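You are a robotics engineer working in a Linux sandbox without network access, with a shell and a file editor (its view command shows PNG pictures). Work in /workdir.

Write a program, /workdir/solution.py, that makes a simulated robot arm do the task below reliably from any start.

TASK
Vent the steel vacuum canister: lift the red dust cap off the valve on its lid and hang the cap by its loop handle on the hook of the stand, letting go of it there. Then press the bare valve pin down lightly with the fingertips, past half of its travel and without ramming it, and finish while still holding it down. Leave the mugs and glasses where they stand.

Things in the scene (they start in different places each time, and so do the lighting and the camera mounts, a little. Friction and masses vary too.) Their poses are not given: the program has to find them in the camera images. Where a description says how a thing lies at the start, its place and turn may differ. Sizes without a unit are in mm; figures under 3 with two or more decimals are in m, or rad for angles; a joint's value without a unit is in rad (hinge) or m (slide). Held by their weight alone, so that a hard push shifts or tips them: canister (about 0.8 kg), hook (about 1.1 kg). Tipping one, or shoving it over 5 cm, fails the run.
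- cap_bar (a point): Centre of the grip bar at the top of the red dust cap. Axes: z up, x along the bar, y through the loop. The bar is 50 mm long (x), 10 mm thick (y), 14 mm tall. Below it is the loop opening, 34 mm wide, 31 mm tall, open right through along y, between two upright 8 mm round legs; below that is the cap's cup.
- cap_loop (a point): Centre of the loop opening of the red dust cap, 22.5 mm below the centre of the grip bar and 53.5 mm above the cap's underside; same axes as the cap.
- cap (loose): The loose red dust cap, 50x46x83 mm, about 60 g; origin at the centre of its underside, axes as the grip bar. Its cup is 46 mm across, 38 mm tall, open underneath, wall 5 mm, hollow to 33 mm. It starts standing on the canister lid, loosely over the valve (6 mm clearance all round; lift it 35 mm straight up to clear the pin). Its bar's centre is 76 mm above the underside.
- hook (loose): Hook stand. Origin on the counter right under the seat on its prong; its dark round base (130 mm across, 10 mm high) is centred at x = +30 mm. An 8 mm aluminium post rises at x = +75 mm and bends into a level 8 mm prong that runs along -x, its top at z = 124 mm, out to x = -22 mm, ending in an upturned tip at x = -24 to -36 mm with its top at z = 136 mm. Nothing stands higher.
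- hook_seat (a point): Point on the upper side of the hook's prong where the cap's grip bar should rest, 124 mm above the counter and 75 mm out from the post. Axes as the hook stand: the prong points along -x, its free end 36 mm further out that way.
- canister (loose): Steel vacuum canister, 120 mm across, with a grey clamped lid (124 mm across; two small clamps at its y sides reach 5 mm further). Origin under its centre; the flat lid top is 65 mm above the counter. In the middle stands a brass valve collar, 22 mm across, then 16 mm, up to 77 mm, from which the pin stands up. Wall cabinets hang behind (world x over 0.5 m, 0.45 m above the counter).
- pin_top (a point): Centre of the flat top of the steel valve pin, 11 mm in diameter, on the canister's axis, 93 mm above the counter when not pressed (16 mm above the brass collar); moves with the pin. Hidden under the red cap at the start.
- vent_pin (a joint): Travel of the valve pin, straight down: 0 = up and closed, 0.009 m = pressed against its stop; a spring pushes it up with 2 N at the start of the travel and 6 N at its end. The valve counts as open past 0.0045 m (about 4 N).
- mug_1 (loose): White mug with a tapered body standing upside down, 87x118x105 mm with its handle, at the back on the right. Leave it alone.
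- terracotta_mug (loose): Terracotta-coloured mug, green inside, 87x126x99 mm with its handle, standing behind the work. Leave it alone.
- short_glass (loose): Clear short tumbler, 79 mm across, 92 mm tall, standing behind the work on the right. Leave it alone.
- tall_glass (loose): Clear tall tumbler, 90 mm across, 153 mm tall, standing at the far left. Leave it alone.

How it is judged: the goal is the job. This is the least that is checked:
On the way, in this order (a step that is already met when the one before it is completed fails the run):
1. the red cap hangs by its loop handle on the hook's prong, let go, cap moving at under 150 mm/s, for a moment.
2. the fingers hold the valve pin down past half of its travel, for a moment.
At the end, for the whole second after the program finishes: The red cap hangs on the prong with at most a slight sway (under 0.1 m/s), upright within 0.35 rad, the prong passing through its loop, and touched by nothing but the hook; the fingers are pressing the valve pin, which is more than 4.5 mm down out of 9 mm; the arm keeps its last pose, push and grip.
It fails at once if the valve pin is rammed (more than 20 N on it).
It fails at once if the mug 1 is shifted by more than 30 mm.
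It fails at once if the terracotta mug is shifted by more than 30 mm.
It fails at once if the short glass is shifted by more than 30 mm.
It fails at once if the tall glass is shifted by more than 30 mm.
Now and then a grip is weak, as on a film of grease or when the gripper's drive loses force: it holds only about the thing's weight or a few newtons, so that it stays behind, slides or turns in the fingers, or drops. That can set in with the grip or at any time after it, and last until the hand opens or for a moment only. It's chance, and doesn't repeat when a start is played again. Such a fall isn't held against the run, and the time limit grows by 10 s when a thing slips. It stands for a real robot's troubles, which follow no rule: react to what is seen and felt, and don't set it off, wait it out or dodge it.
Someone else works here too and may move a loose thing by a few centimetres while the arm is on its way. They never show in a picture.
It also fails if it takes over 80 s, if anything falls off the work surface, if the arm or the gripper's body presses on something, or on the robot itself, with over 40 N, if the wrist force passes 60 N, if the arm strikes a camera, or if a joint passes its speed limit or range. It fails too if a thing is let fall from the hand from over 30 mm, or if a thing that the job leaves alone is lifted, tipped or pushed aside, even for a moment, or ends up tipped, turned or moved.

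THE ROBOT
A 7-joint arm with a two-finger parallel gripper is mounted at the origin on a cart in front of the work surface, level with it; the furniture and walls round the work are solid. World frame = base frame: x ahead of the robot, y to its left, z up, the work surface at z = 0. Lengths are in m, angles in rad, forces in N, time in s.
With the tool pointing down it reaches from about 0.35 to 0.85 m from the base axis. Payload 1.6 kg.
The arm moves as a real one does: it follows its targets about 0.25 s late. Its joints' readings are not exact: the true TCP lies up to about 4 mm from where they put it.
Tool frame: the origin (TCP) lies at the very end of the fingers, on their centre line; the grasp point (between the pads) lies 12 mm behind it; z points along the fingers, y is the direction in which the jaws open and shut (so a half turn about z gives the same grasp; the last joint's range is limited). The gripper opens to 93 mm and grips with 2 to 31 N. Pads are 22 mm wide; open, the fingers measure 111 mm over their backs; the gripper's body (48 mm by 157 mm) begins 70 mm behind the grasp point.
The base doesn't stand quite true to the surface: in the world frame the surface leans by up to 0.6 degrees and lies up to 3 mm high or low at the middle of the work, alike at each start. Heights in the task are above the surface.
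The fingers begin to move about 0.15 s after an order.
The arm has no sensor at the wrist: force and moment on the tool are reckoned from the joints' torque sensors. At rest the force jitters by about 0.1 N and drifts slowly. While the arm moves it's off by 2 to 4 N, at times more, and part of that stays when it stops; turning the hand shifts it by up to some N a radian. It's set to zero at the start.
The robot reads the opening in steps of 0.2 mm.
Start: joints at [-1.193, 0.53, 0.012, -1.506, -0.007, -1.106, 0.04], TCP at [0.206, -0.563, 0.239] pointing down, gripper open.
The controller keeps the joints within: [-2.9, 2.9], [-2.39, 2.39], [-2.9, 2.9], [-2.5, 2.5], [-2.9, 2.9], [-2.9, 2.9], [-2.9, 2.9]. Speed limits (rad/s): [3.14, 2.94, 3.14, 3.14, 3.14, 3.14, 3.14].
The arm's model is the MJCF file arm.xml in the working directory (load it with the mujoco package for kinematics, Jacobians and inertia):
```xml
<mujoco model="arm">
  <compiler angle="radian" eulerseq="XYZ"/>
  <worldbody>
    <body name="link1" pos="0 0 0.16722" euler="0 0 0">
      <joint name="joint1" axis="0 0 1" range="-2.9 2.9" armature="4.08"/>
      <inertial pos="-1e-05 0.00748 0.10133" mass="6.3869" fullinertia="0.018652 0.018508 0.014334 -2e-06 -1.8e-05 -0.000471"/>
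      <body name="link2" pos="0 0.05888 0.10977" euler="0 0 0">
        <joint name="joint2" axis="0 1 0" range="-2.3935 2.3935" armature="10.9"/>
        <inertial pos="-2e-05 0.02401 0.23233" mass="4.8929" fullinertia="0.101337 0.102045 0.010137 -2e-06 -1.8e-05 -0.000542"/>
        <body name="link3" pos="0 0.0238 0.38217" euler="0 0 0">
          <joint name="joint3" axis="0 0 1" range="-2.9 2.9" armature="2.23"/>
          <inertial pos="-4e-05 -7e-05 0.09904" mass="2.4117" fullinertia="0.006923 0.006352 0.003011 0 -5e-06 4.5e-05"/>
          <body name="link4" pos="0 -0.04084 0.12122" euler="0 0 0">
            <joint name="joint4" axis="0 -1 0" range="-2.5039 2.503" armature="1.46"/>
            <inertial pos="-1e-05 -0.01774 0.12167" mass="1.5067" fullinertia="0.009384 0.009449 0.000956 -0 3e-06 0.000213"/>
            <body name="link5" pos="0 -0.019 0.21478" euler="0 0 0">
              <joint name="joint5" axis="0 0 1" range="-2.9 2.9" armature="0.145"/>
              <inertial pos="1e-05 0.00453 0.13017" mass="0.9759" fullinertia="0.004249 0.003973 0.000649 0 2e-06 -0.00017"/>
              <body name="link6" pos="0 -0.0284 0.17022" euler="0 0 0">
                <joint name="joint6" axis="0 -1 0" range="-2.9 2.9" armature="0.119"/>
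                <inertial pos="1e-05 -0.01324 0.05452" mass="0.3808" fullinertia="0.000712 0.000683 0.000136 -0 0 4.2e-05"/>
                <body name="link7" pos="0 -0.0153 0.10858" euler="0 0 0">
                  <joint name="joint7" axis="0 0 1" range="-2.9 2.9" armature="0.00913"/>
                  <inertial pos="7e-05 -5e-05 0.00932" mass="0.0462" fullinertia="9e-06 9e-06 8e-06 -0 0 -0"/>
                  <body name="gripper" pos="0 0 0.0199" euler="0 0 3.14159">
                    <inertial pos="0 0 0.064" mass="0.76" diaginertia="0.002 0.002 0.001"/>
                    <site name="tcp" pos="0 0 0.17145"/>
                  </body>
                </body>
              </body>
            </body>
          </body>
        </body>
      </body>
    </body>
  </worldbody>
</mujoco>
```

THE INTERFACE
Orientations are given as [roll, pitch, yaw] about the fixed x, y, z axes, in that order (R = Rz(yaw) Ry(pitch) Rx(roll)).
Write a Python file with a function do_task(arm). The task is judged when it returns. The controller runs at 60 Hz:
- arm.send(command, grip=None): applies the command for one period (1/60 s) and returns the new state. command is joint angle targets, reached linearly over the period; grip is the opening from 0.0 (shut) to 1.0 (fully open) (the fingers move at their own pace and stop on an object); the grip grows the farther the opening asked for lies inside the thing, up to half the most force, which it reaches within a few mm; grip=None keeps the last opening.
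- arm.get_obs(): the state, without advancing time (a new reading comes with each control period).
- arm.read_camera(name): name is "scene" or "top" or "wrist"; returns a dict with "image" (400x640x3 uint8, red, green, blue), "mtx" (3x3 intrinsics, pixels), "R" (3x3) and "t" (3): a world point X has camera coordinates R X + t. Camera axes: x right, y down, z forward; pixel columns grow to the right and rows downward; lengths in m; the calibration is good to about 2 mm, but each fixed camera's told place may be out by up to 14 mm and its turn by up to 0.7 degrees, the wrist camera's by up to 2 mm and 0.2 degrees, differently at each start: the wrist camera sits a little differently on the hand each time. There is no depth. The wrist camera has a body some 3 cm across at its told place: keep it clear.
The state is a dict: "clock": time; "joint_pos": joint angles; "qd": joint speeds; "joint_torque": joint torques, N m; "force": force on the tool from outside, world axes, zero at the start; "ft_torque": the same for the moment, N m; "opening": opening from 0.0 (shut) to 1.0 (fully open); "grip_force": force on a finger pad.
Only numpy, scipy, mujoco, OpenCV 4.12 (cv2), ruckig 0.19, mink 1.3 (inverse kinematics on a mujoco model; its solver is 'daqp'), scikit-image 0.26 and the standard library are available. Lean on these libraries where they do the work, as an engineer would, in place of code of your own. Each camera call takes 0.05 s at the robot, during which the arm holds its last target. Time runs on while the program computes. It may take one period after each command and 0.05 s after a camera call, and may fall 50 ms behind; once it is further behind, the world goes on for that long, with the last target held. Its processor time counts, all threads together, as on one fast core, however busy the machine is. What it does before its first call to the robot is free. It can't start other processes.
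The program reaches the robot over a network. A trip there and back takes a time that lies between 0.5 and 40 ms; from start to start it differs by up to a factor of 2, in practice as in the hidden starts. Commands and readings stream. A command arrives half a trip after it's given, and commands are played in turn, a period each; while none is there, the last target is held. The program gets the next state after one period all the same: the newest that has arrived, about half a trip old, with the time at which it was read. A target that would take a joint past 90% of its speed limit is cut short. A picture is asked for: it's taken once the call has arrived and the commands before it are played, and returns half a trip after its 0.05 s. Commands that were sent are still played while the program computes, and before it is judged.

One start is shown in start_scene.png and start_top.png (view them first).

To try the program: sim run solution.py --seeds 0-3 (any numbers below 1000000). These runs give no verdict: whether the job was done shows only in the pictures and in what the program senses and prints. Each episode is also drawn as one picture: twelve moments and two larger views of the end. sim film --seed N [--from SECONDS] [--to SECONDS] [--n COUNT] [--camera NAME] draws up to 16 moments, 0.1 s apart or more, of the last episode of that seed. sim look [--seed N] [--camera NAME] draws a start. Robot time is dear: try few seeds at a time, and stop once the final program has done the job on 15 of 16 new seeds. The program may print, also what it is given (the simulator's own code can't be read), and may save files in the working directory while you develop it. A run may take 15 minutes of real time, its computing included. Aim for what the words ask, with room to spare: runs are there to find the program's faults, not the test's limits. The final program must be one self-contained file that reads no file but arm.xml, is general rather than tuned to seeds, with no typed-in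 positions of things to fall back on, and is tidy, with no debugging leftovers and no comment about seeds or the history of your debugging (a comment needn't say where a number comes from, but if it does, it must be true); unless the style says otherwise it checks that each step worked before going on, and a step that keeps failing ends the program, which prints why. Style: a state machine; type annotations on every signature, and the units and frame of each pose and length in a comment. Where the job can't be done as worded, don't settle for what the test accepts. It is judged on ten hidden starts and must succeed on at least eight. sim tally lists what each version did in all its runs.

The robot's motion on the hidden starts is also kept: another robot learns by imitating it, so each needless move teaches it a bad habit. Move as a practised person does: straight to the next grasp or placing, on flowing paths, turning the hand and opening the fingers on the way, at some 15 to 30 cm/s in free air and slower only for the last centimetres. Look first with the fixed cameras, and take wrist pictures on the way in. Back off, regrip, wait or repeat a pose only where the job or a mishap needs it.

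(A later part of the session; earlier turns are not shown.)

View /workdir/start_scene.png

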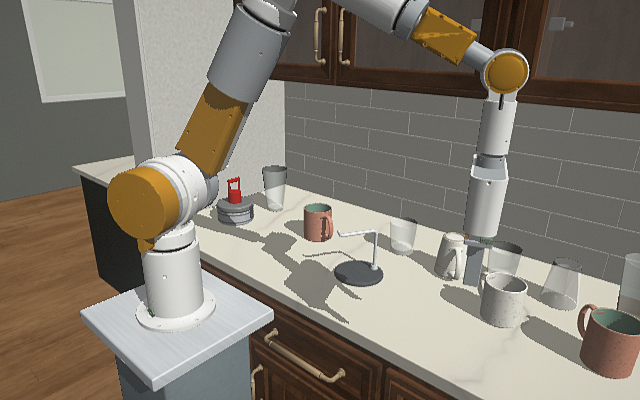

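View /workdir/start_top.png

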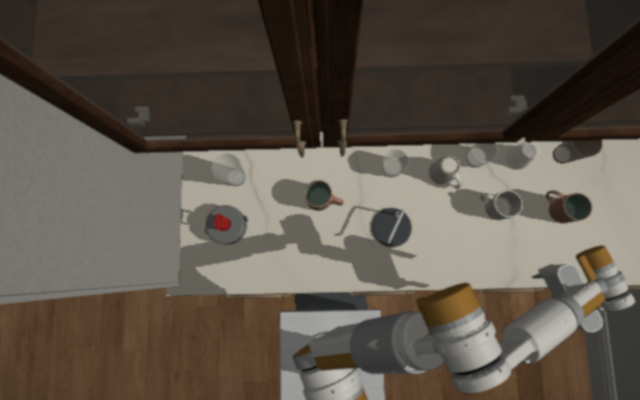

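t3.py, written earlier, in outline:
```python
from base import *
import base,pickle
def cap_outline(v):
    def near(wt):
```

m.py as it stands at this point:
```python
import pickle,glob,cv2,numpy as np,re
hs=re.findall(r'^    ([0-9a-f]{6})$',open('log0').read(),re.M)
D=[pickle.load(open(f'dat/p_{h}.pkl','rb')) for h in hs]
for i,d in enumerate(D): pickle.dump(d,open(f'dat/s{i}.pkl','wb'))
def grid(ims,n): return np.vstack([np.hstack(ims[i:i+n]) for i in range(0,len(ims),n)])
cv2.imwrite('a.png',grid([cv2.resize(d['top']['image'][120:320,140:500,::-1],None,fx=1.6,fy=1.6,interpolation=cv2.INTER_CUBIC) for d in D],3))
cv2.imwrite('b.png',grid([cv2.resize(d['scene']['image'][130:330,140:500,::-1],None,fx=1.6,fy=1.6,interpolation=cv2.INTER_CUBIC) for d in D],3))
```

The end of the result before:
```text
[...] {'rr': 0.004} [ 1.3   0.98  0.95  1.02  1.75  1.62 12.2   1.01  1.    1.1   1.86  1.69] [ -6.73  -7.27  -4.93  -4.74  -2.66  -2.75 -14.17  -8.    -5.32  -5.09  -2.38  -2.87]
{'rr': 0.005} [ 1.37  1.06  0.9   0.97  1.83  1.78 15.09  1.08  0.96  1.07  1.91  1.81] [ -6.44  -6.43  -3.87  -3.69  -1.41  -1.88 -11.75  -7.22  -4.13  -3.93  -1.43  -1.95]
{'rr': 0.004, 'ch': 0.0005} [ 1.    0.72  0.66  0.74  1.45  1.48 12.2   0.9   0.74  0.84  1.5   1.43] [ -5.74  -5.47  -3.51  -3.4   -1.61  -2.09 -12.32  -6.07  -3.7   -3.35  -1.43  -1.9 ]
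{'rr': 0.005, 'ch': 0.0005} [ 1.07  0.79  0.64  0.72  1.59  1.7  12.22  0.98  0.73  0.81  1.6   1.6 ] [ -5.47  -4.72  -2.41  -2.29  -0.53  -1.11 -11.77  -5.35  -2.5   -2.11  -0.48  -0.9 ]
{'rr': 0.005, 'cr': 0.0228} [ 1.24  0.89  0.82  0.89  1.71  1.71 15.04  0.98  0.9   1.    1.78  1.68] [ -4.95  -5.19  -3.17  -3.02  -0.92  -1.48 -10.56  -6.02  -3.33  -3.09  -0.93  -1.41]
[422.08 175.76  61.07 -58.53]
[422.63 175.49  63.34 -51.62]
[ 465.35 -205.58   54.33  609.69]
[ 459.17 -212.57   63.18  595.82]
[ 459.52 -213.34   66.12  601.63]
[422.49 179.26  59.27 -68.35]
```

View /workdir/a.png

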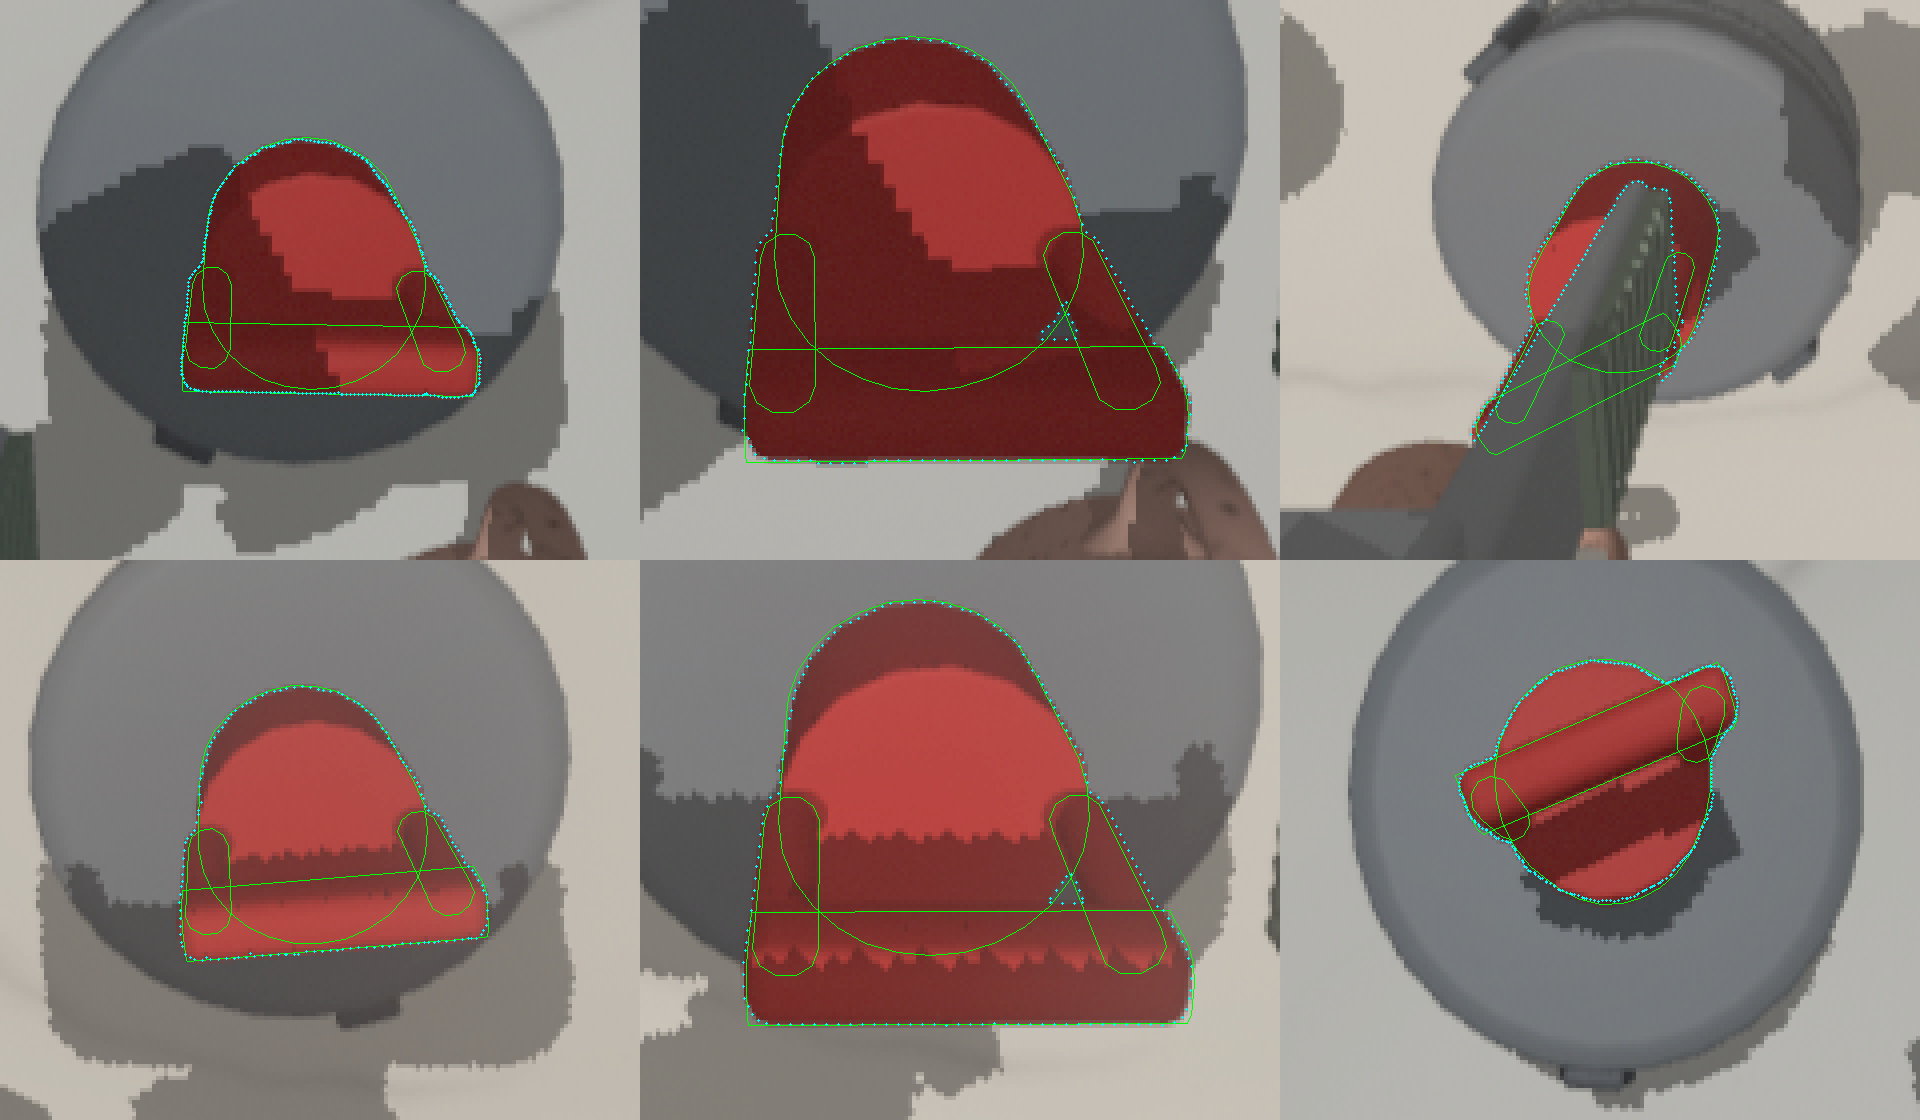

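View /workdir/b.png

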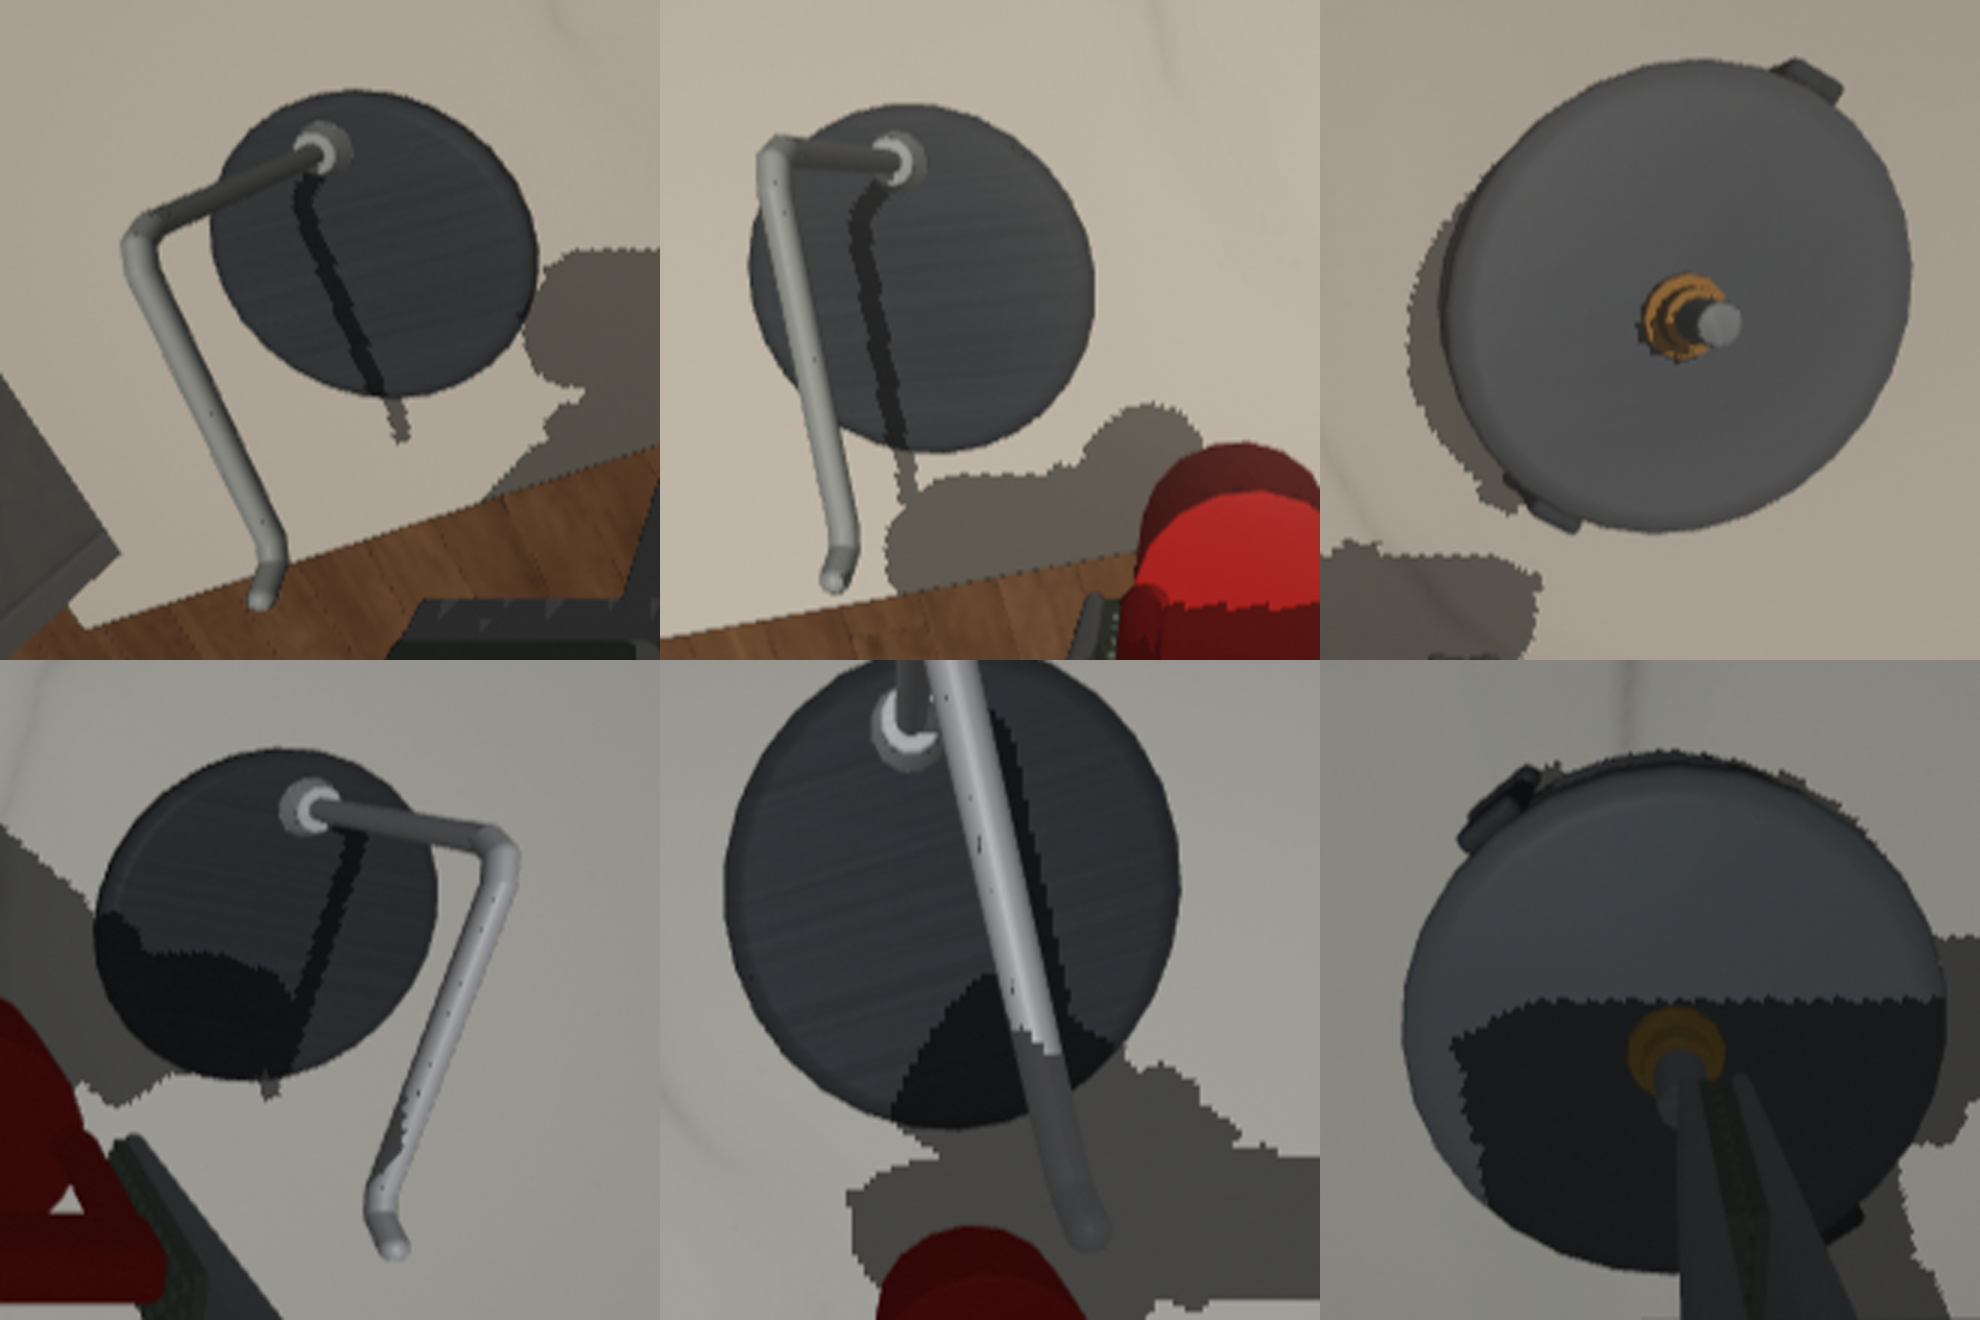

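```bash
cd /workdir; cat > t4.py <<'E'
from t3 import *
import itertools
data=[]
for nm,z in(('f227d5',.066),('3036b0',.0685)):
    log,pics=pickle.load(open(f'dat/r_{nm}.pkl','rb'))
    for k in(4,5,6,7,8): 
      v=View(pics[k][1]);data.append((v,cap_outline(v),z))
def model(rr,er,ch,cr,lr):
    sp=np.array([[np.cos(e)*np.cos(a),np.cos(e)*np.sin(a),np.sin(e)] for a in np.arange(8)*np.pi/4+np.pi/8 for e in(-1.18,-.39,.39,1.18)]);sp/=np.abs(sp).max(0)
    r=np.array([er,rr,rr]);bar=sp*r+np.sign(sp)*(np.array([.025,.005,.007])-r)+[0,0,.076]
    base.CAP_PARTS[:]=[np.vstack([ring(cr-ch,0,28),ring(cr,.038,28)]),bar]+[np.vstack([ring(lr,z,12,x) for z in(.038,.072)]) for x in(-.021,.021)]
for p in itertools.product((.003,.004),(.002,.003),(.0005,.001),(.023,.0228),(.004,.0043)):
    model(*p);rs=[fit_cap(v,q,[0 if z<.067 else .6],zs=.05) for v,q,z in data]
    print(np.array(p)*1000,'%.3f'%np.mean([r[0] for r in rs]),np.array([r[1][2]-d[2] for r,d in zip(rs,data)])*1000)
E
python t4.py
```

```text
[ 3.   2.   0.5 23.   4. ] 0.096 [-5.79 -4.65 -4.61 -1.99 -2.57 -6.39 -5.13 -4.89 -2.28 -3.01]
[ 3.   2.   0.5 23.   4.3] 0.080 [-6.11 -4.98 -4.96 -2.29 -2.83 -6.64 -5.36 -5.15 -2.53 -2.9 ]
[ 3.   2.   0.5 22.8  4. ] 0.088 [-4.54 -3.89 -3.95 -1.63 -2.64 -5.11 -4.38 -4.17 -1.92 -2.39]
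[ 3.   2.   0.5 22.8  4.3] 0.078 [-4.92 -4.32 -4.35 -1.98 -2.52 -5.43 -4.69 -4.51 -2.32 -3.74]
[ 3.  2.  1. 23.  4.] 0.073 [-4.38 -3.41 -3.5  -1.37 -1.96 -4.62 -3.78 -3.61 -1.59 -2.24]
[ 3.   2.   1.  23.   4.3] 0.069 [-4.75 -3.86 -3.89 -1.75 -2.28 -4.98 -4.03 -3.94 -1.94 -3.2 ]
[ 3.   2.   1.  22.8  4. ] 0.075 [-3.14 -2.75 -2.88 -1.08 -2.22 -3.35 -3.11 -3.   -1.31 -1.76]
[ 3.   2.   1.  22.8  4.3] 0.068 [-3.59 -3.22 -3.32 -1.46 -2.06 -3.78 -3.42 -3.35 -1.64 -2.36]
[ 3.   3.   0.5 23.   4. ] 0.095 [-5.62 -4.47 -4.43 -1.93 -2.47 -6.18 -4.98 -4.74 -2.17 -2.69]
[ 3.   3.   0.5 23.   4.3] 0.080 [-5.95 -4.85 -4.78 -2.24 -2.77 -6.45 -5.22 -5.01 -2.43 -2.86]
[ 3.   3.   0.5 22.8  4. ] 0.095 [-4.4  -3.76 -3.79 -1.57 -2.63 -4.89 -4.28 -4.07 -1.83 -3.95]
[ 3.   3.   0.5 22.8  4.3] 0.076 [-4.78 -4.2  -4.19 -1.93 -2.46 -5.22 -4.56 -4.39 -2.99 -2.63]
[ 3.  3.  1. 23.  4.] 0.076 [-4.26 -3.34 -3.38 -1.32 -1.9  -4.42 -3.7  -3.52 -2.9  -2.06]
[ 3.   3.   1.  23.   4.3] 0.066 [-4.64 -3.76 -3.77 -1.7  -2.22 -4.78 -3.96 -3.84 -1.87 -3.07]
[ 3.   3.   1.  22.8  4. ] 0.073 [-3.05 -2.68 -2.79 -1.03 -2.23 -3.13 -3.04 -2.91 -1.24 -1.72]
[ 3.   3.   1.  22.8  4.3] 0.069 [-3.5  -3.15 -3.21 -1.41 -2.   -3.55 -3.35 -3.26 -1.61 -1.57]
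[ 4.   2.   0.5 23.   4. ] 0.095 [-5.1  -3.7  -3.67 -1.15 -1.62 -5.61 -4.07 -3.9  -1.35 -1.93]
[ 4.   2.   0.5 23.   4.3] 0.080 [-5.48 -4.08 -4.03 -1.51 -2.02 -5.91 -4.32 -4.17 -1.67 -2.05]
[ 4.   2.   0.5 22.8  4. ] 0.082 [-3.85 -2.96 -2.98 -0.78 -2.07 -4.34 -3.34 -3.2  -1.02 -1.51]
[ 4.   2.   0.5 22.8  4.3] 0.070 [-4.29 -3.43 -3.44 -1.18 -1.71 -4.69 -3.66 -3.53 -1.37 -1.8 ]
[ 4.  2.  1. 23.  4.] 0.076 [-3.72 -2.48 -2.56 -0.51 -1.71 -3.88 -2.76 -2.67 -0.77 -1.31]
[ 4.   2.   1.  23.   4.3] 0.065 [-4.14 -2.96 -2.98 -0.92 -1.43 -4.28 -3.05 -3.   -1.19 -1.46]
[ 4.   2.   1.  22.8  4. ] 0.064 [-2.46 -1.78 -1.9  -0.2  -0.77 -2.63 -2.13 -2.06 -0.45 -0.88]
[ 4.   2.   1.  22.8  4.3] 0.065 [-2.93 -2.31 -2.39 -0.62 -1.12 -3.05 -2.45 -2.44 -1.09 -1.14]
[ 4.   3.   0.5 23.   4. ] 0.102 [-4.86 -3.53 -3.43 -1.11 -2.3  -5.37 -3.88 -3.69 -1.18 -1.73]
[ 4.   3.   0.5 23.   4.3] 0.086 [-5.27 -3.95 -3.85 -1.46 -1.96 -5.7  -4.15 -3.98 -1.3  -1.96]
[ 4.   3.   0.5 22.8  4. ] 0.088 [-3.61 -2.8  -2.78 -0.74 -1.92 -4.08 -3.18 -3.01 -0.96 -1.37]
[ 4.   3.   0.5 22.8  4.3] 0.073 [-4.07 -3.28 -3.24 -1.14 -1.65 -4.45 -3.49 -3.36 -1.25 -1.62]
[ 4.  3.  1. 23.  4.] 0.071 [-3.52 -2.35 -2.36 -0.48 -1.02 -3.62 -2.62 -2.49 -0.65 -1.09]
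[ 4.   3.   1.  23.   4.3] 0.067 [-3.96 -2.83 -2.82 -0.89 -1.37 -4.04 -2.91 -2.83 -1.06 -1.34]
[ 4.   3.   1.  22.8  4. ] 0.064 [-2.25 -1.66 -1.76 -0.15 -0.72 -2.41 -1.99 -1.88 -0.77 -0.51]
[ 4.   3.   1.  22.8  4.3] 0.065 [-2.76 -2.19 -2.25 -0.57 -1.06 -2.83 -2.31 -2.26 -0.67 -1.01]
```

```bash
cd /workdir; cat > p1.py <<'E'
"""Vent the canister: hang its red cap on the hook, then hold the valve pin down.

Lengths are in m, angles in rad, forces in N and times in s, unless a comment says px.
A Pose is a 4x4 transform, in the world (base) frame unless a comment names another.
Frames: tool = origin at the fingertips, z along the fingers, y along the jaws' travel;
cap = origin at the centre of its underside, x along the bar, y through the loop, z up;
hook = origin on the counter under the seat, prong pointing along -x, z up.
"""
from __future__ import annotations

from dataclasses import dataclass
from enum import Enum, auto
from typing import Any, Callable

import cv2
import mink
import mujoco
import numpy as np
import ruckig
from scipy.optimize import least_squares
from scipy.spatial.transform import Rotation
from skimage.measure import find_contours

Array = np.ndarray
Pose = np.ndarray

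cv2.setNumThreads(1)

# Sizes of the things, m.
CUP_RADIUS = 0.023
CUP_HEIGHT = 0.038  # cap frame z
LOOP_CENTRE = 0.0535  # cap frame z
BAR_UNDERSIDE = 0.069  # cap frame z
CAP_HEIGHT = 0.083  # cap frame z
LID_HEIGHT = 0.065  # above the counter
LID_RADIUS = 0.067  # with its clamps
PIN_ABOVE_LID = 0.028
BASE_RADIUS = 0.065
BASE_X = 0.030  # hook frame, as are the five below
BASE_HEIGHT = 0.010
POST_X = 0.075
TIP_X = -0.036
PRONG_TOP = 0.124
TIP_TOP = 0.136
ROD_RADIUS = 0.004


# ---------------------------------------------------------------- geometry

def pose(position: Any = (0.0, 0.0, 0.0), rpy: Any = (0.0, 0.0, 0.0)) -> Pose:
    """Transform from a position (m) and roll, pitch, yaw (rad) in its parent frame."""
    result = np.eye(4)
    result[:3, :3] = Rotation.from_euler("xyz", rpy).as_matrix()
    result[:3, 3] = position
    return result


def place(frame: Pose, points: Any) -> Array:
    """Points (m) given in `frame`, expressed in the frame's parent."""
    return np.asarray(points) @ frame[:3, :3].T + frame[:3, 3]


def raised(frame: Pose, height: float) -> Pose:
    """The pose moved up the world's z by `height` (m)."""
    return pose((0.0, 0.0, height)) @ frame


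def heading(frame: Pose) -> float:
    """Direction of the frame's x axis about the world's z (rad)."""
    return float(np.arctan2(frame[1, 0], frame[0, 0]))


def lean(frame: Pose) -> float:
    """Angle between the frame's z axis and its parent's (rad)."""
    return float(np.arccos(np.clip(frame[2, 2], -1.0, 1.0)))


def apart(a: Pose, b: Pose) -> float:
    """Distance between the origins of two poses (m)."""
    return float(np.linalg.norm(a[:3, 3] - b[:3, 3]))


def wrap(angle: Any) -> Any:
    """Angle (rad) brought into -pi..pi."""
    return (angle + np.pi) % (2 * np.pi) - np.pi


def ring(radius: float, z: float, count: int, x: float = 0.0) -> Array:
    """Points (m) on a level circle about (x, 0, z)."""
    turn = np.linspace(0.0, 2 * np.pi, count, endpoint=False)
    return np.c_[x + radius * np.cos(turn), radius * np.sin(turn), np.full(count, z)]


def unit(vectors: Array) -> Array:
    return vectors / (np.linalg.norm(vectors, axis=-1, keepdims=True) + 1e-12)


# ---------------------------------------------------------------- vision

class View:
    """One picture with its calibration."""

    def __init__(self, shot: dict[str, Any]) -> None:
        self.image = np.asarray(shot["image"], np.float32)
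        self.intrinsics = np.asarray(shot["mtx"], float)  # px
        self.extrinsics = np.eye(4)  # world -> camera, m
        self.extrinsics[:3, :3], self.extrinsics[:3, 3] = shot["R"], shot["t"]
        self.pose = np.linalg.inv(self.extrinsics)
        self.eye = self.pose[:3, 3]  # world, m
        self.matrix = self.intrinsics @ self.extrinsics[:3]

    def project(self, points: Array) -> Array:
        """World points (m) -> px."""
        h = points @ self.matrix[:, :3].T + self.matrix[:, 3]
        return h[..., :2] / np.maximum(h[..., 2:], 1e-3)

    def on_plane(self, pixels: Array, z: float) -> Array:
        """Px -> world points (m) at height `z`."""
        rays = np.insert(pixels, 2, 1.0, axis=-1) @ np.linalg.inv(self.matrix[:, :3]).T
        return self.eye + rays * (z - self.eye[2]) / rays[..., 2:]


def sample(image: Array, pixels: Array) -> Array:
    """Image values at an (n, m, 2) array of px; NaN outside the picture."""
    return cv2.remap(image, pixels.astype(np.float32), None, cv2.INTER_LINEAR,
                     borderMode=cv2.BORDER_CONSTANT, borderValue=(np.nan,) * 4)


def cap_parts() -> list[Array]:
    """The cap as it looks: vertices (cap frame, m) of its convex cup, rounded bar and legs."""
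    ball = np.vstack([ring(np.cos(up), np.sin(up), 8) for up in (-1.18, -0.39, 0.39, 1.18)])
    ball = place(pose(rpy=(0, 0, np.pi / 8)), ball)
    ball /= np.abs(ball).max(axis=0)
    half, rounding = np.array([0.025, 0.005, 0.007]), np.array([0.002, 0.004, 0.004])
    bar = ball * rounding + np.sign(ball) * (half - rounding) + (0.0, 0.0, 0.076)
    cup = np.vstack([ring(0.0218, 0.0, 24), ring(0.0229, CUP_HEIGHT, 24)])
    legs = [np.vstack([ring(ROD_RADIUS, z, 12, x) for z in (CUP_HEIGHT, 0.072)])
            for x in (-0.021, 0.021)]
    return [cup, bar, *legs]


CAP_PARTS = cap_parts()
CAP_MIDDLE = np.array([0.0, 0.0, 0.036])  # centre of its bulk, cap frame, m


def cap_outline(view: View) -> Array | None:
    """Sub-pixel outline (px) of the largest pure red patch, if it is wholly in the picture."""
    red, green, blue = cv2.split(view.image)
    mask = ((red - 2 * green + blue > 0.5 * (red + 6)) & (red > 2 * blue)).astype(np.uint8)
    square = np.ones((3, 3), np.uint8)
    solid = cv2.morphologyEx(mask, cv2.MORPH_OPEN, square)
    count, labels, stats, _ = cv2.connectedComponentsWithStats(
        cv2.dilate(mask, square, iterations=2))
    if not solid.any():
        return None
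    label = int(np.bincount(labels[solid > 0], minlength=count).argmax())
    x, y, width, height = stats[label, :4]
    if min(x, y) == 0 or x + width == mask.shape[1] or y + height == mask.shape[0]:
        return None
    window = np.s_[y:y + height, x:x + width]
    mask, image = mask[window] * (labels[window] == label), view.image[window]
    core, wide = cv2.erode(mask, square), cv2.dilate(mask, square)

    def local_colour(weight: Array) -> Array:
        weight = weight.astype(np.float32) + 1e-6
        return (cv2.GaussianBlur(image * weight[..., None], (7, 7), 0.9)
                / cv2.GaussianBlur(weight, (7, 7), 0.9)[..., None])

    # The outline runs where a pixel is half cap colour and half background colour.
    back = local_colour(1 - wide + 0.002 * (1 - mask))
    contrast = local_colour(core + 0.002 * mask) - back
    cover = ((image - back) * contrast).sum(axis=2) / ((contrast ** 2).sum(axis=2) + 1)
    points = np.vstack(find_contours(np.clip(cover, core, wide), 0.5))[:, ::-1] + (x, y)
    return points[::len(points) // 120 + 1]


def outline_gaps(view: View, outline: Array, cap: Pose) -> Array:
    """Signed distance (px) of each outline point from the silhouette of a cap at `cap`."""
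    gaps = np.full(len(outline), np.inf)
    for part in CAP_PARTS:
        pixels = view.project(place(cap, part))
        hull = pixels[cv2.convexHull(pixels.astype(np.float32), returnPoints=False)[:, 0]]
        normals = unit(np.diff(hull, axis=0, append=hull[:1])[:, ::-1] * (1, -1))
        gaps = np.minimum(gaps, (outline @ normals.T - (normals * hull).sum(axis=1)).max(axis=1))
    return gaps


# How far a fit may stray from its guess: along (m) and about (rad) the cap's axes; 0 = fixed.
STANDING = np.array([0.05, 0.05, 0.004, 0.0, 0.0, 1.0])
HELD = np.array([0.003, 0.01, 0.01, 0.05, 0.0, 0.03])
FREE = np.array([0.02, 0.02, 0.02, 0.3, 0.3, 0.5])
GOOD_FIT = 0.55  # mean outline gap, px


def fit_cap(view: View, outline: Array, guesses: list[Pose], spread: Array,
            tries: int = 1) -> tuple[Pose, float]:
    """Refine the best `tries` guesses; return the best cap pose and its mean gap (px)."""
    free = spread > 0

    def nudged(guess: Pose, values: Array) -> Pose:
        step = np.zeros(6)
        step[free] = values * spread[free]
        change = pose(step[:3] + CAP_MIDDLE, step[3:])
        change[:3, 3] -= change[:3, :3] @ CAP_MIDDLE
        return guess @ change

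    def misfit(cap: Pose) -> float:
        return float(np.abs(outline_gaps(view, outline, cap)).mean())

    def refine(guess: Pose) -> Pose:
        def residuals(values: Array) -> Array:
            return np.r_[outline_gaps(view, outline, nudged(guess, values)), values]

        return nudged(guess, least_squares(residuals, np.zeros(free.sum()), loss="soft_l1",
                                           f_scale=0.5, ftol=3e-3, max_nfev=12).x)

    best = min(map(refine, sorted(guesses, key=misfit)[:tries]), key=misfit)
    return best, misfit(best)


def cap_guesses(view: View, outline: Array, middle_z: float, turns: list[Pose]) -> list[Pose]:
    """Caps with the given turns, centred on the outline, their middle at world z `middle_z` (m)."""
    guesses = []
    seen = cv2.convexHull(outline.astype(np.float32))
    target = view.on_plane(centroid(seen), middle_z)
    for turn in turns:
        cap = pose(target - place(turn, CAP_MIDDLE)) @ turn
        shown = cv2.convexHull(view.project(place(cap, np.vstack(CAP_PARTS))).astype(np.float32))
        guesses.append(pose(target - view.on_plane(centroid(shown), middle_z)) @ cap)
    return guesses


def centroid(polygon: Array) -> Array:
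    """Centre of area of a polygon (px)."""
    moments = cv2.moments(polygon)
    return np.array([moments["m10"], moments["m01"]]) / max(moments["m00"], 1e-6)


def see_standing_cap(view: View, outline: Array, floor_z: float) -> tuple[Pose, float]:
    """Fit a cap standing upright at about world z `floor_z` (m)."""
    turns = [pose(rpy=(0, 0, yaw)) for yaw in np.arange(12) * np.pi / 12]
    guesses = cap_guesses(view, outline, floor_z + CAP_MIDDLE[2], turns)
    return fit_cap(view, outline, guesses, STANDING, tries=2)


def rod_edges(eye: Array, offset: float) -> tuple[Array, Array]:
    """Points along the prong, tip and post, and steps of `offset` (m) across them as seen
    from `eye`; all in the hook frame (m)."""
    z = PRONG_TOP - ROD_RADIUS
    rods = (((-0.020, 0, z), (0.062, 0, z), 24), ((-0.025, 0, 0.123), (-0.031, 0, 0.131), 3),
            ((POST_X, 0, 0.035), (POST_X, 0, 0.105), 9))
    axis = np.vstack([np.linspace(*rod) for rod in rods])
    along = np.vstack([np.tile(np.subtract(end, start), (n, 1)) for start, end, n in rods])
    return axis, offset * unit(np.cross(along, axis - eye))


def find_hook(view: View, region: Array, floor_z: float, yaws: Array) -> Pose:
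    """Coarse search: the dark base among the world points `region` (m), then the rod's yaw."""
    shade = np.log(cv2.GaussianBlur(view.image.mean(axis=2), (3, 3), 0) + 10)
    centres = np.c_[region, np.full(len(region), floor_z + BASE_HEIGHT / 2)]
    inside, outside = (sample(shade, view.project(centres[:, None] + ring(radius, 0.0, 24)))
                       for radius in (BASE_RADIUS - 0.007, BASE_RADIUS + 0.007))
    score = np.nansum(np.clip(outside - inside, -0.2, 0.5), axis=1)
    best = centres[score.argmax(), :2]
    near = (score > 0.9 * score.max()) & (np.linalg.norm(region - best, axis=1) < 0.012)
    centre = region[near].mean(axis=0) if near.any() else best

    def rod_contrast(hook: Pose) -> float:
        axis, across = rod_edges(place(np.linalg.inv(hook), view.eye), 0.001)
        strip = axis[:, None] + across[:, None] * np.array([-8, -2, 0, 2, 8])[:, None]
        values = sample(shade, view.project(place(hook, strip)))
        left, right = (np.abs(values[:, 1:4] - values[:, [side]]).max(axis=1) for side in (0, 4))
        return float(np.nansum(np.minimum(np.minimum(left, right), 0.4)))

    return max((pose((*centre, floor_z), (0, 0, yaw)) @ pose((-BASE_X, 0, 0)) for yaw in yaws),
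               key=rod_contrast)


def fit_hook(view: View, hook: Pose) -> tuple[Pose, float]:
    """Pull the hook's outline onto the picture's edges; return it and the share that matched."""
    grey = view.image.mean(axis=2)
    first_z = hook[2, 3]  # world, m
    rim = ring(BASE_RADIUS - 0.0003, 0.0, 60, BASE_X)
    outward = unit(rim - (BASE_X, 0.0, 0.0))
    for reach in (7.0, 4.0, 2.0, 1.5):  # px
        eye = place(np.linalg.inv(hook), view.eye)
        rim[:, 2] = np.where(((eye - rim) * outward).sum(axis=1) > 0, 0.0005, BASE_HEIGHT - 0.002)
        axis, across = rod_edges(eye, ROD_RADIUS)
        points = np.vstack([rim, axis + across, axis - across])
        pixels = view.project(place(hook, points))
        runs = np.split(pixels, np.cumsum([60, 24, 3, 9, 24, 3]))
        normals = unit(np.vstack([np.gradient(run, axis=0) for run in runs])[:, ::-1] * (1, -1))
        ahead = view.project(place(hook, points + np.vstack([0.001 * outward, across, -across])))
        normals *= np.sign(((ahead - pixels) * normals).sum(axis=1, keepdims=True))

        shifts = np.arange(-reach - 1.0, reach + 1.1, 0.5)  # px along the normals
        profile = sample(grey, pixels[:, None] + normals[:, None] * shifts[:, None])
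        slope = np.nan_to_num(profile[:, 2:] - profile[:, :-2])
        slope /= np.nan_to_num(profile).mean(axis=1, keepdims=True) + 20
        slope[len(rim):] = np.abs(slope[len(rim):])  # the rod may be lighter or darker
        before, peak, after = slope[:, :-2], slope[:, 1:-1], slope[:, 2:]
        merit = np.where((peak >= before) & (peak > after) & (peak > 0.04), np.sqrt(peak.clip(0)), 0)
        merit = merit * np.exp(-0.5 * (shifts[2:-2] / reach) ** 2)
        rows = np.flatnonzero(merit.max(axis=1) > 0)
        if len(rows) < 30:
            return hook, 0.0
        at = (rows, merit[rows].argmax(axis=1))
        vertex = 0.25 * (before[at] - after[at]) / (before[at] - 2 * peak[at] + after[at])
        edges = pixels[rows] + normals[rows] * (shifts[2:-2][at[1]] + vertex)[:, None]

        def gaps(step: Array) -> Array:
            moved = hook @ pose(step[:3], (0, 0, step[3]))
            misses = ((view.project(place(moved, points[rows])) - edges) * normals[rows]).sum(axis=1)
            return np.r_[misses, (moved[2, 3] - first_z) / 0.008]

        fit = least_squares(gaps, np.zeros(4), loss="cauchy", f_scale=reach / 4,
                            x_scale=(0.001, 0.001, 0.002, 0.02), ftol=1e-3, max_nfev=10)
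        hook = hook @ pose(fit.x[:3], (0, 0, fit.x[3]))
    matched = rows[np.abs(fit.fun[:-1]) < 0.8]
    on_rim = np.count_nonzero(matched < len(rim))
    return hook, min(on_rim / len(rim), (len(matched) - on_rim) / (len(points) - len(rim)))


def grid(centre: Any, half: Any, step: float) -> Array:
    """World x, y (m) of a grid of points about `centre`."""
    axes = [np.arange(c - h, c + h + step / 2, step) for c, h in zip(centre, half)]
    return np.stack(np.meshgrid(*axes), axis=-1).reshape(-1, 2)


def see_hook(view: View, expected: Pose) -> Pose | None:
    """The hook in a wrist picture: where it was expected or, failing that, nearby."""
    hook, share = fit_hook(view, expected)
    if share < 0.7:
        region = grid(place(expected, (BASE_X, 0, 0))[:2], (0.08, 0.08), 0.004)
        yaws = heading(expected) + np.arange(-0.8, 0.8, 0.04)
        again = fit_hook(view, find_hook(view, region, expected[2, 3], yaws))
        hook, share = max((hook, share), again, key=lambda fit: fit[1])
    return hook if share > 0.5 else None


def see_valve(view: View, lid: Array) -> Array | None:
    """Centre of the lid's top (world, m), from the brass collar near its last known centre."""
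    z = lid[2] + 0.004  # height of the collar's wide step, world, m
    step, half = 0.0005, 0.10  # m
    cells = grid(lid[:2], (half, half), step)
    side = round(np.sqrt(len(cells)))
    cells = cells.reshape(side, side, 2)
    plan = np.nan_to_num(sample(view.image, view.project(np.insert(cells, 2, z, axis=2))))
    red, green, blue = cv2.split(plan)
    brass = (green - blue > 0.3 * green + 4) & (green > 0.55 * red) & (red > green)
    coloured = red - blue > 0.3 * red + 4
    count, labels, stats, _ = cv2.connectedComponentsWithStats(
        cv2.morphologyEx(brass.astype(np.uint8), cv2.MORPH_CLOSE, np.ones((7, 7), np.uint8)))
    for label in 1 + np.argsort(-stats[1:, cv2.CC_STAT_AREA])[:8]:
        centre, radius = cv2.minEnclosingCircle(cells[labels == label].astype(np.float32) * 1000)
        centre, radius = np.array(centre) / 1000, radius / 1000
        if not 0.009 < radius < 0.0135:
            continue
        distance = np.linalg.norm(cells - centre, axis=2)
        if coloured[(distance > 0.016) & (distance < 0.04)].mean() < 0.1:  # grey lid all round
            return np.r_[centre, lid[2]]
    return None
E
cat > t5.py <<'E'
from p1 import *
import pickle,time
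np.set_printoptions(precision=1,suppress=True,linewidth=200)
def S(T): return f"{T[:3,3]*1000} {heading(T):.3f}"
ims=[]
for i in range(12):
    d=pickle.load(open(f'dat/s{i}.pkl','rb'));s=''
    for n in('top','scene'):
        v=View(d[n]);t=time.time();p=cap_outline(v)
        if p is None: continue
        T,e=see_standing_cap(v,p,.065);s+=f' | {n} {S(T)} {e:.2f} {time.time()-t:.3f}'
        if n=='top':
            reg=grid((.38,0),(.2,.5),.006);reg=reg[np.linalg.norm(reg-T[:2,3],axis=1)>.11];t=time.time()
            H=find_hook(v,reg,0,np.arange(-1.4,1.4,.04));s+=f' hook {S(H)} {time.time()-t:.3f}'
            im=cv2.resize(d['top']['image'][...,::-1],None,fx=5,fy=5,interpolation=cv2.INTER_CUBIC)
            for q in v.project(place(H,np.vstack([rod_edges(v.eye,0)[0],ring(.065,.005,20,.03)]))): cv2.circle(im,tuple(((q+.5)*5).astype(int)),2,(0,255,0),-1)
            c=(v.project(H[:3,3])*5).astype(int);ims.append(im[c[1]-180:c[1]+120,c[0]-150:c[0]+150])
    print(i,s)
cv2.imwrite('a.png',np.vstack([np.hstack(ims[:6]),np.hstack(ims[6:])]))
for nm,z,c in(('f227d5',.066,(.42,.17)),('3036b0',.0685,(.46,-.21))):
    log,pics=pickle.load(open(f'dat/r_{nm}.pkl','rb'))
    v=View(pics[0][1]);reg=grid((.38,0),(.2,.5),.006);reg=reg[np.linalg.norm(reg-c,axis=1)>.11];H=find_hook(v,reg,0,np.arange(-1.4,1.4,.04));print(S(H))
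    for n,sh,o,tag,k in pics[2:]:
        v=View(sh);t=time.time()
        if tag in('cap','grip'):
            p=cap_outline(v)
            if p is not None: T,e=see_standing_cap(v,p,.065);print(tag,S(T),round(e,2),round(time.time()-t,3))
        if tag=='hook':
            h=see_hook(v,H);t=time.time()-t;print(tag,h is not None and (S(h),fit_hook(v,h)[1]),round(t,3))
        if tag=='can': r=see_valve(v,np.r_[c,z]);print(tag,r is not None and r*1000,round(time.time()-t,3))
E
OMP_NUM_THREADS=1 python t5.py
```

View /workdir/a.png

```text
0  | top [430.7 177.1  63.4] 0.020 0.29 0.056 hook [ 393.1 -229.4    0. ] 0.080 0.107 | scene [443.2 192.1  62.5] -0.112 0.95 0.037
1  | top [ 451.4 -203.7   48.5] 0.607 0.48 0.044 hook [291.2 328.6   0. ] -0.120 0.084 | scene [ 471.8 -213.1   61.3] 0.598 0.20 0.041
2  | top [406.7 254.8  54.6] -0.086 0.55 0.044 hook [ 385.6 -214.1    0. ] -0.560 0.098 | scene [393.6 264.9  65. ] 3.053 0.22 0.043
3  | top [ 438.  -204.4   61.3] 3.067 0.47 0.047 hook [455.9 247.8   0. ] -0.440 0.092 | scene [ 431.3 -186.    63.7] -0.065 0.22 0.035
4  | top [422.1 176.8  60.9] 2.742 0.42 0.037 hook [ 365.9 -322.2    0. ] -0.440 0.106 | scene [442.1 202.8  53.3] 2.603 1.40 0.032
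5  | top [ 300.7 -293.8   41.8] 2.900 0.61 0.036 hook [378.9 176.8   0. ] -0.440 0.104 | scene [ 309.5 -284.4   63.1] 2.955 0.22 0.038
6  | top [416.5 342.1  62.7] 2.138 0.97 0.038 hook [ 430.2 -254.7    0. ] -0.280 0.103 | scene [424.6 364.8  68.7] 2.455 0.24 0.046
7  | top [ 443.3 -283.    62.4] 2.429 0.32 0.034 hook [299.2 345.5   0. ] 0.520 0.108 | scene [ 452.1 -270.1   52.9] 2.379 1.45 0.035
8  | top [387.2 328.8  53.6] 0.311 0.48 0.039 hook [ 429.6 -197.     0. ] -0.200 0.109 | scene [395.6 328.3  61.8] 0.283 0.63 0.039
9  | top [ 368.4 -231.4   57.7] 2.815 0.58 0.048 hook [468.4 251.1   0. ] 0.480 0.099 | scene [ 359.7 -222.4   68.6] 2.712 0.20 0.038
10  | top [379.5 196.4  57.8] 2.661 0.78 0.083 hook [ 320.9 -272.8    0. ] 0.440 0.115 | scene [442.9 262.9  47.4] 2.945 1.33 0.041
11  | top [291.5 340.9  48.6] -0.147 0.46 0.045 hook [ 323.9 -322.2    0. ] -0.440 0.109
[ 393.1 -229.4    0. ] 0.080
cap [422.3 178.5  63.2] 3.072 0.31 0.062
cap [421.6 177.8  63.5] 3.075 0.28 0.046
cap [421.9 177.6  64.1] -0.062 0.31 0.057
cap [422.  177.4  64.1] -0.061 0.32 0.056
cap [422.4 177.5  65.8] 3.085 0.42 0.056
grip [423.8 177.2  65.2] 3.082 0.43 0.056
hook False 0.097
hook ('[ 388.3 -232.     3.6] 0.277', np.float64(0.6)) 0.09
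hook ('[ 388.7 -232.2    2. ] 0.277', np.float64(0.7916666666666666)) 0.088
hook False 0.099
can [421.5 177.4  66. ] 0.042
can [420.8 177.7  66. ] 0.043
can [420.5 178.1  66. ] 0.04
can [420.8 178.2  66. ] 0.041
can [420.8 178.1  66. ] 0.04
[291.2 328.6   0. ] -0.120
cap [ 478.4 -184.2   23.3] 1.769 1.13 0.068
cap [ 463.3 -212.    64.3] 0.645 2.76 0.064
cap [ 462.  -212.2   61.7] 0.588 1.05 0.056
cap [ 460.4 -213.9   66.1] 0.598 0.29 0.055
cap [ 460.3 -214.    66.3] 0.595 0.32 0.064
cap [ 460.6 -214.6   67.9] 0.602 0.28 0.071
grip [ 460.3 -214.5   67.6] 0.597 0.28 0.063
hook ('[300.8 314.4   1.8] -0.120', np.float64(0.6166666666666667)) 0.095
hook ('[299.7 313.6   2. ] -0.121', np.float64(0.6166666666666667)) 0.096
hook ('[297.7 312.8  -2.1] -0.116', np.float64(0.7638888888888888)) 0.096
hook False 0.066
can [ 459.2 -214.8   68.5] 0.037
can [ 459.4 -214.9   68.5] 0.035
can [ 460.2 -214.9   68.5] 0.031
can [ 460.6 -215.3   68.5] 0.036
can [ 460.7 -215.7   68.5] 0.036
```

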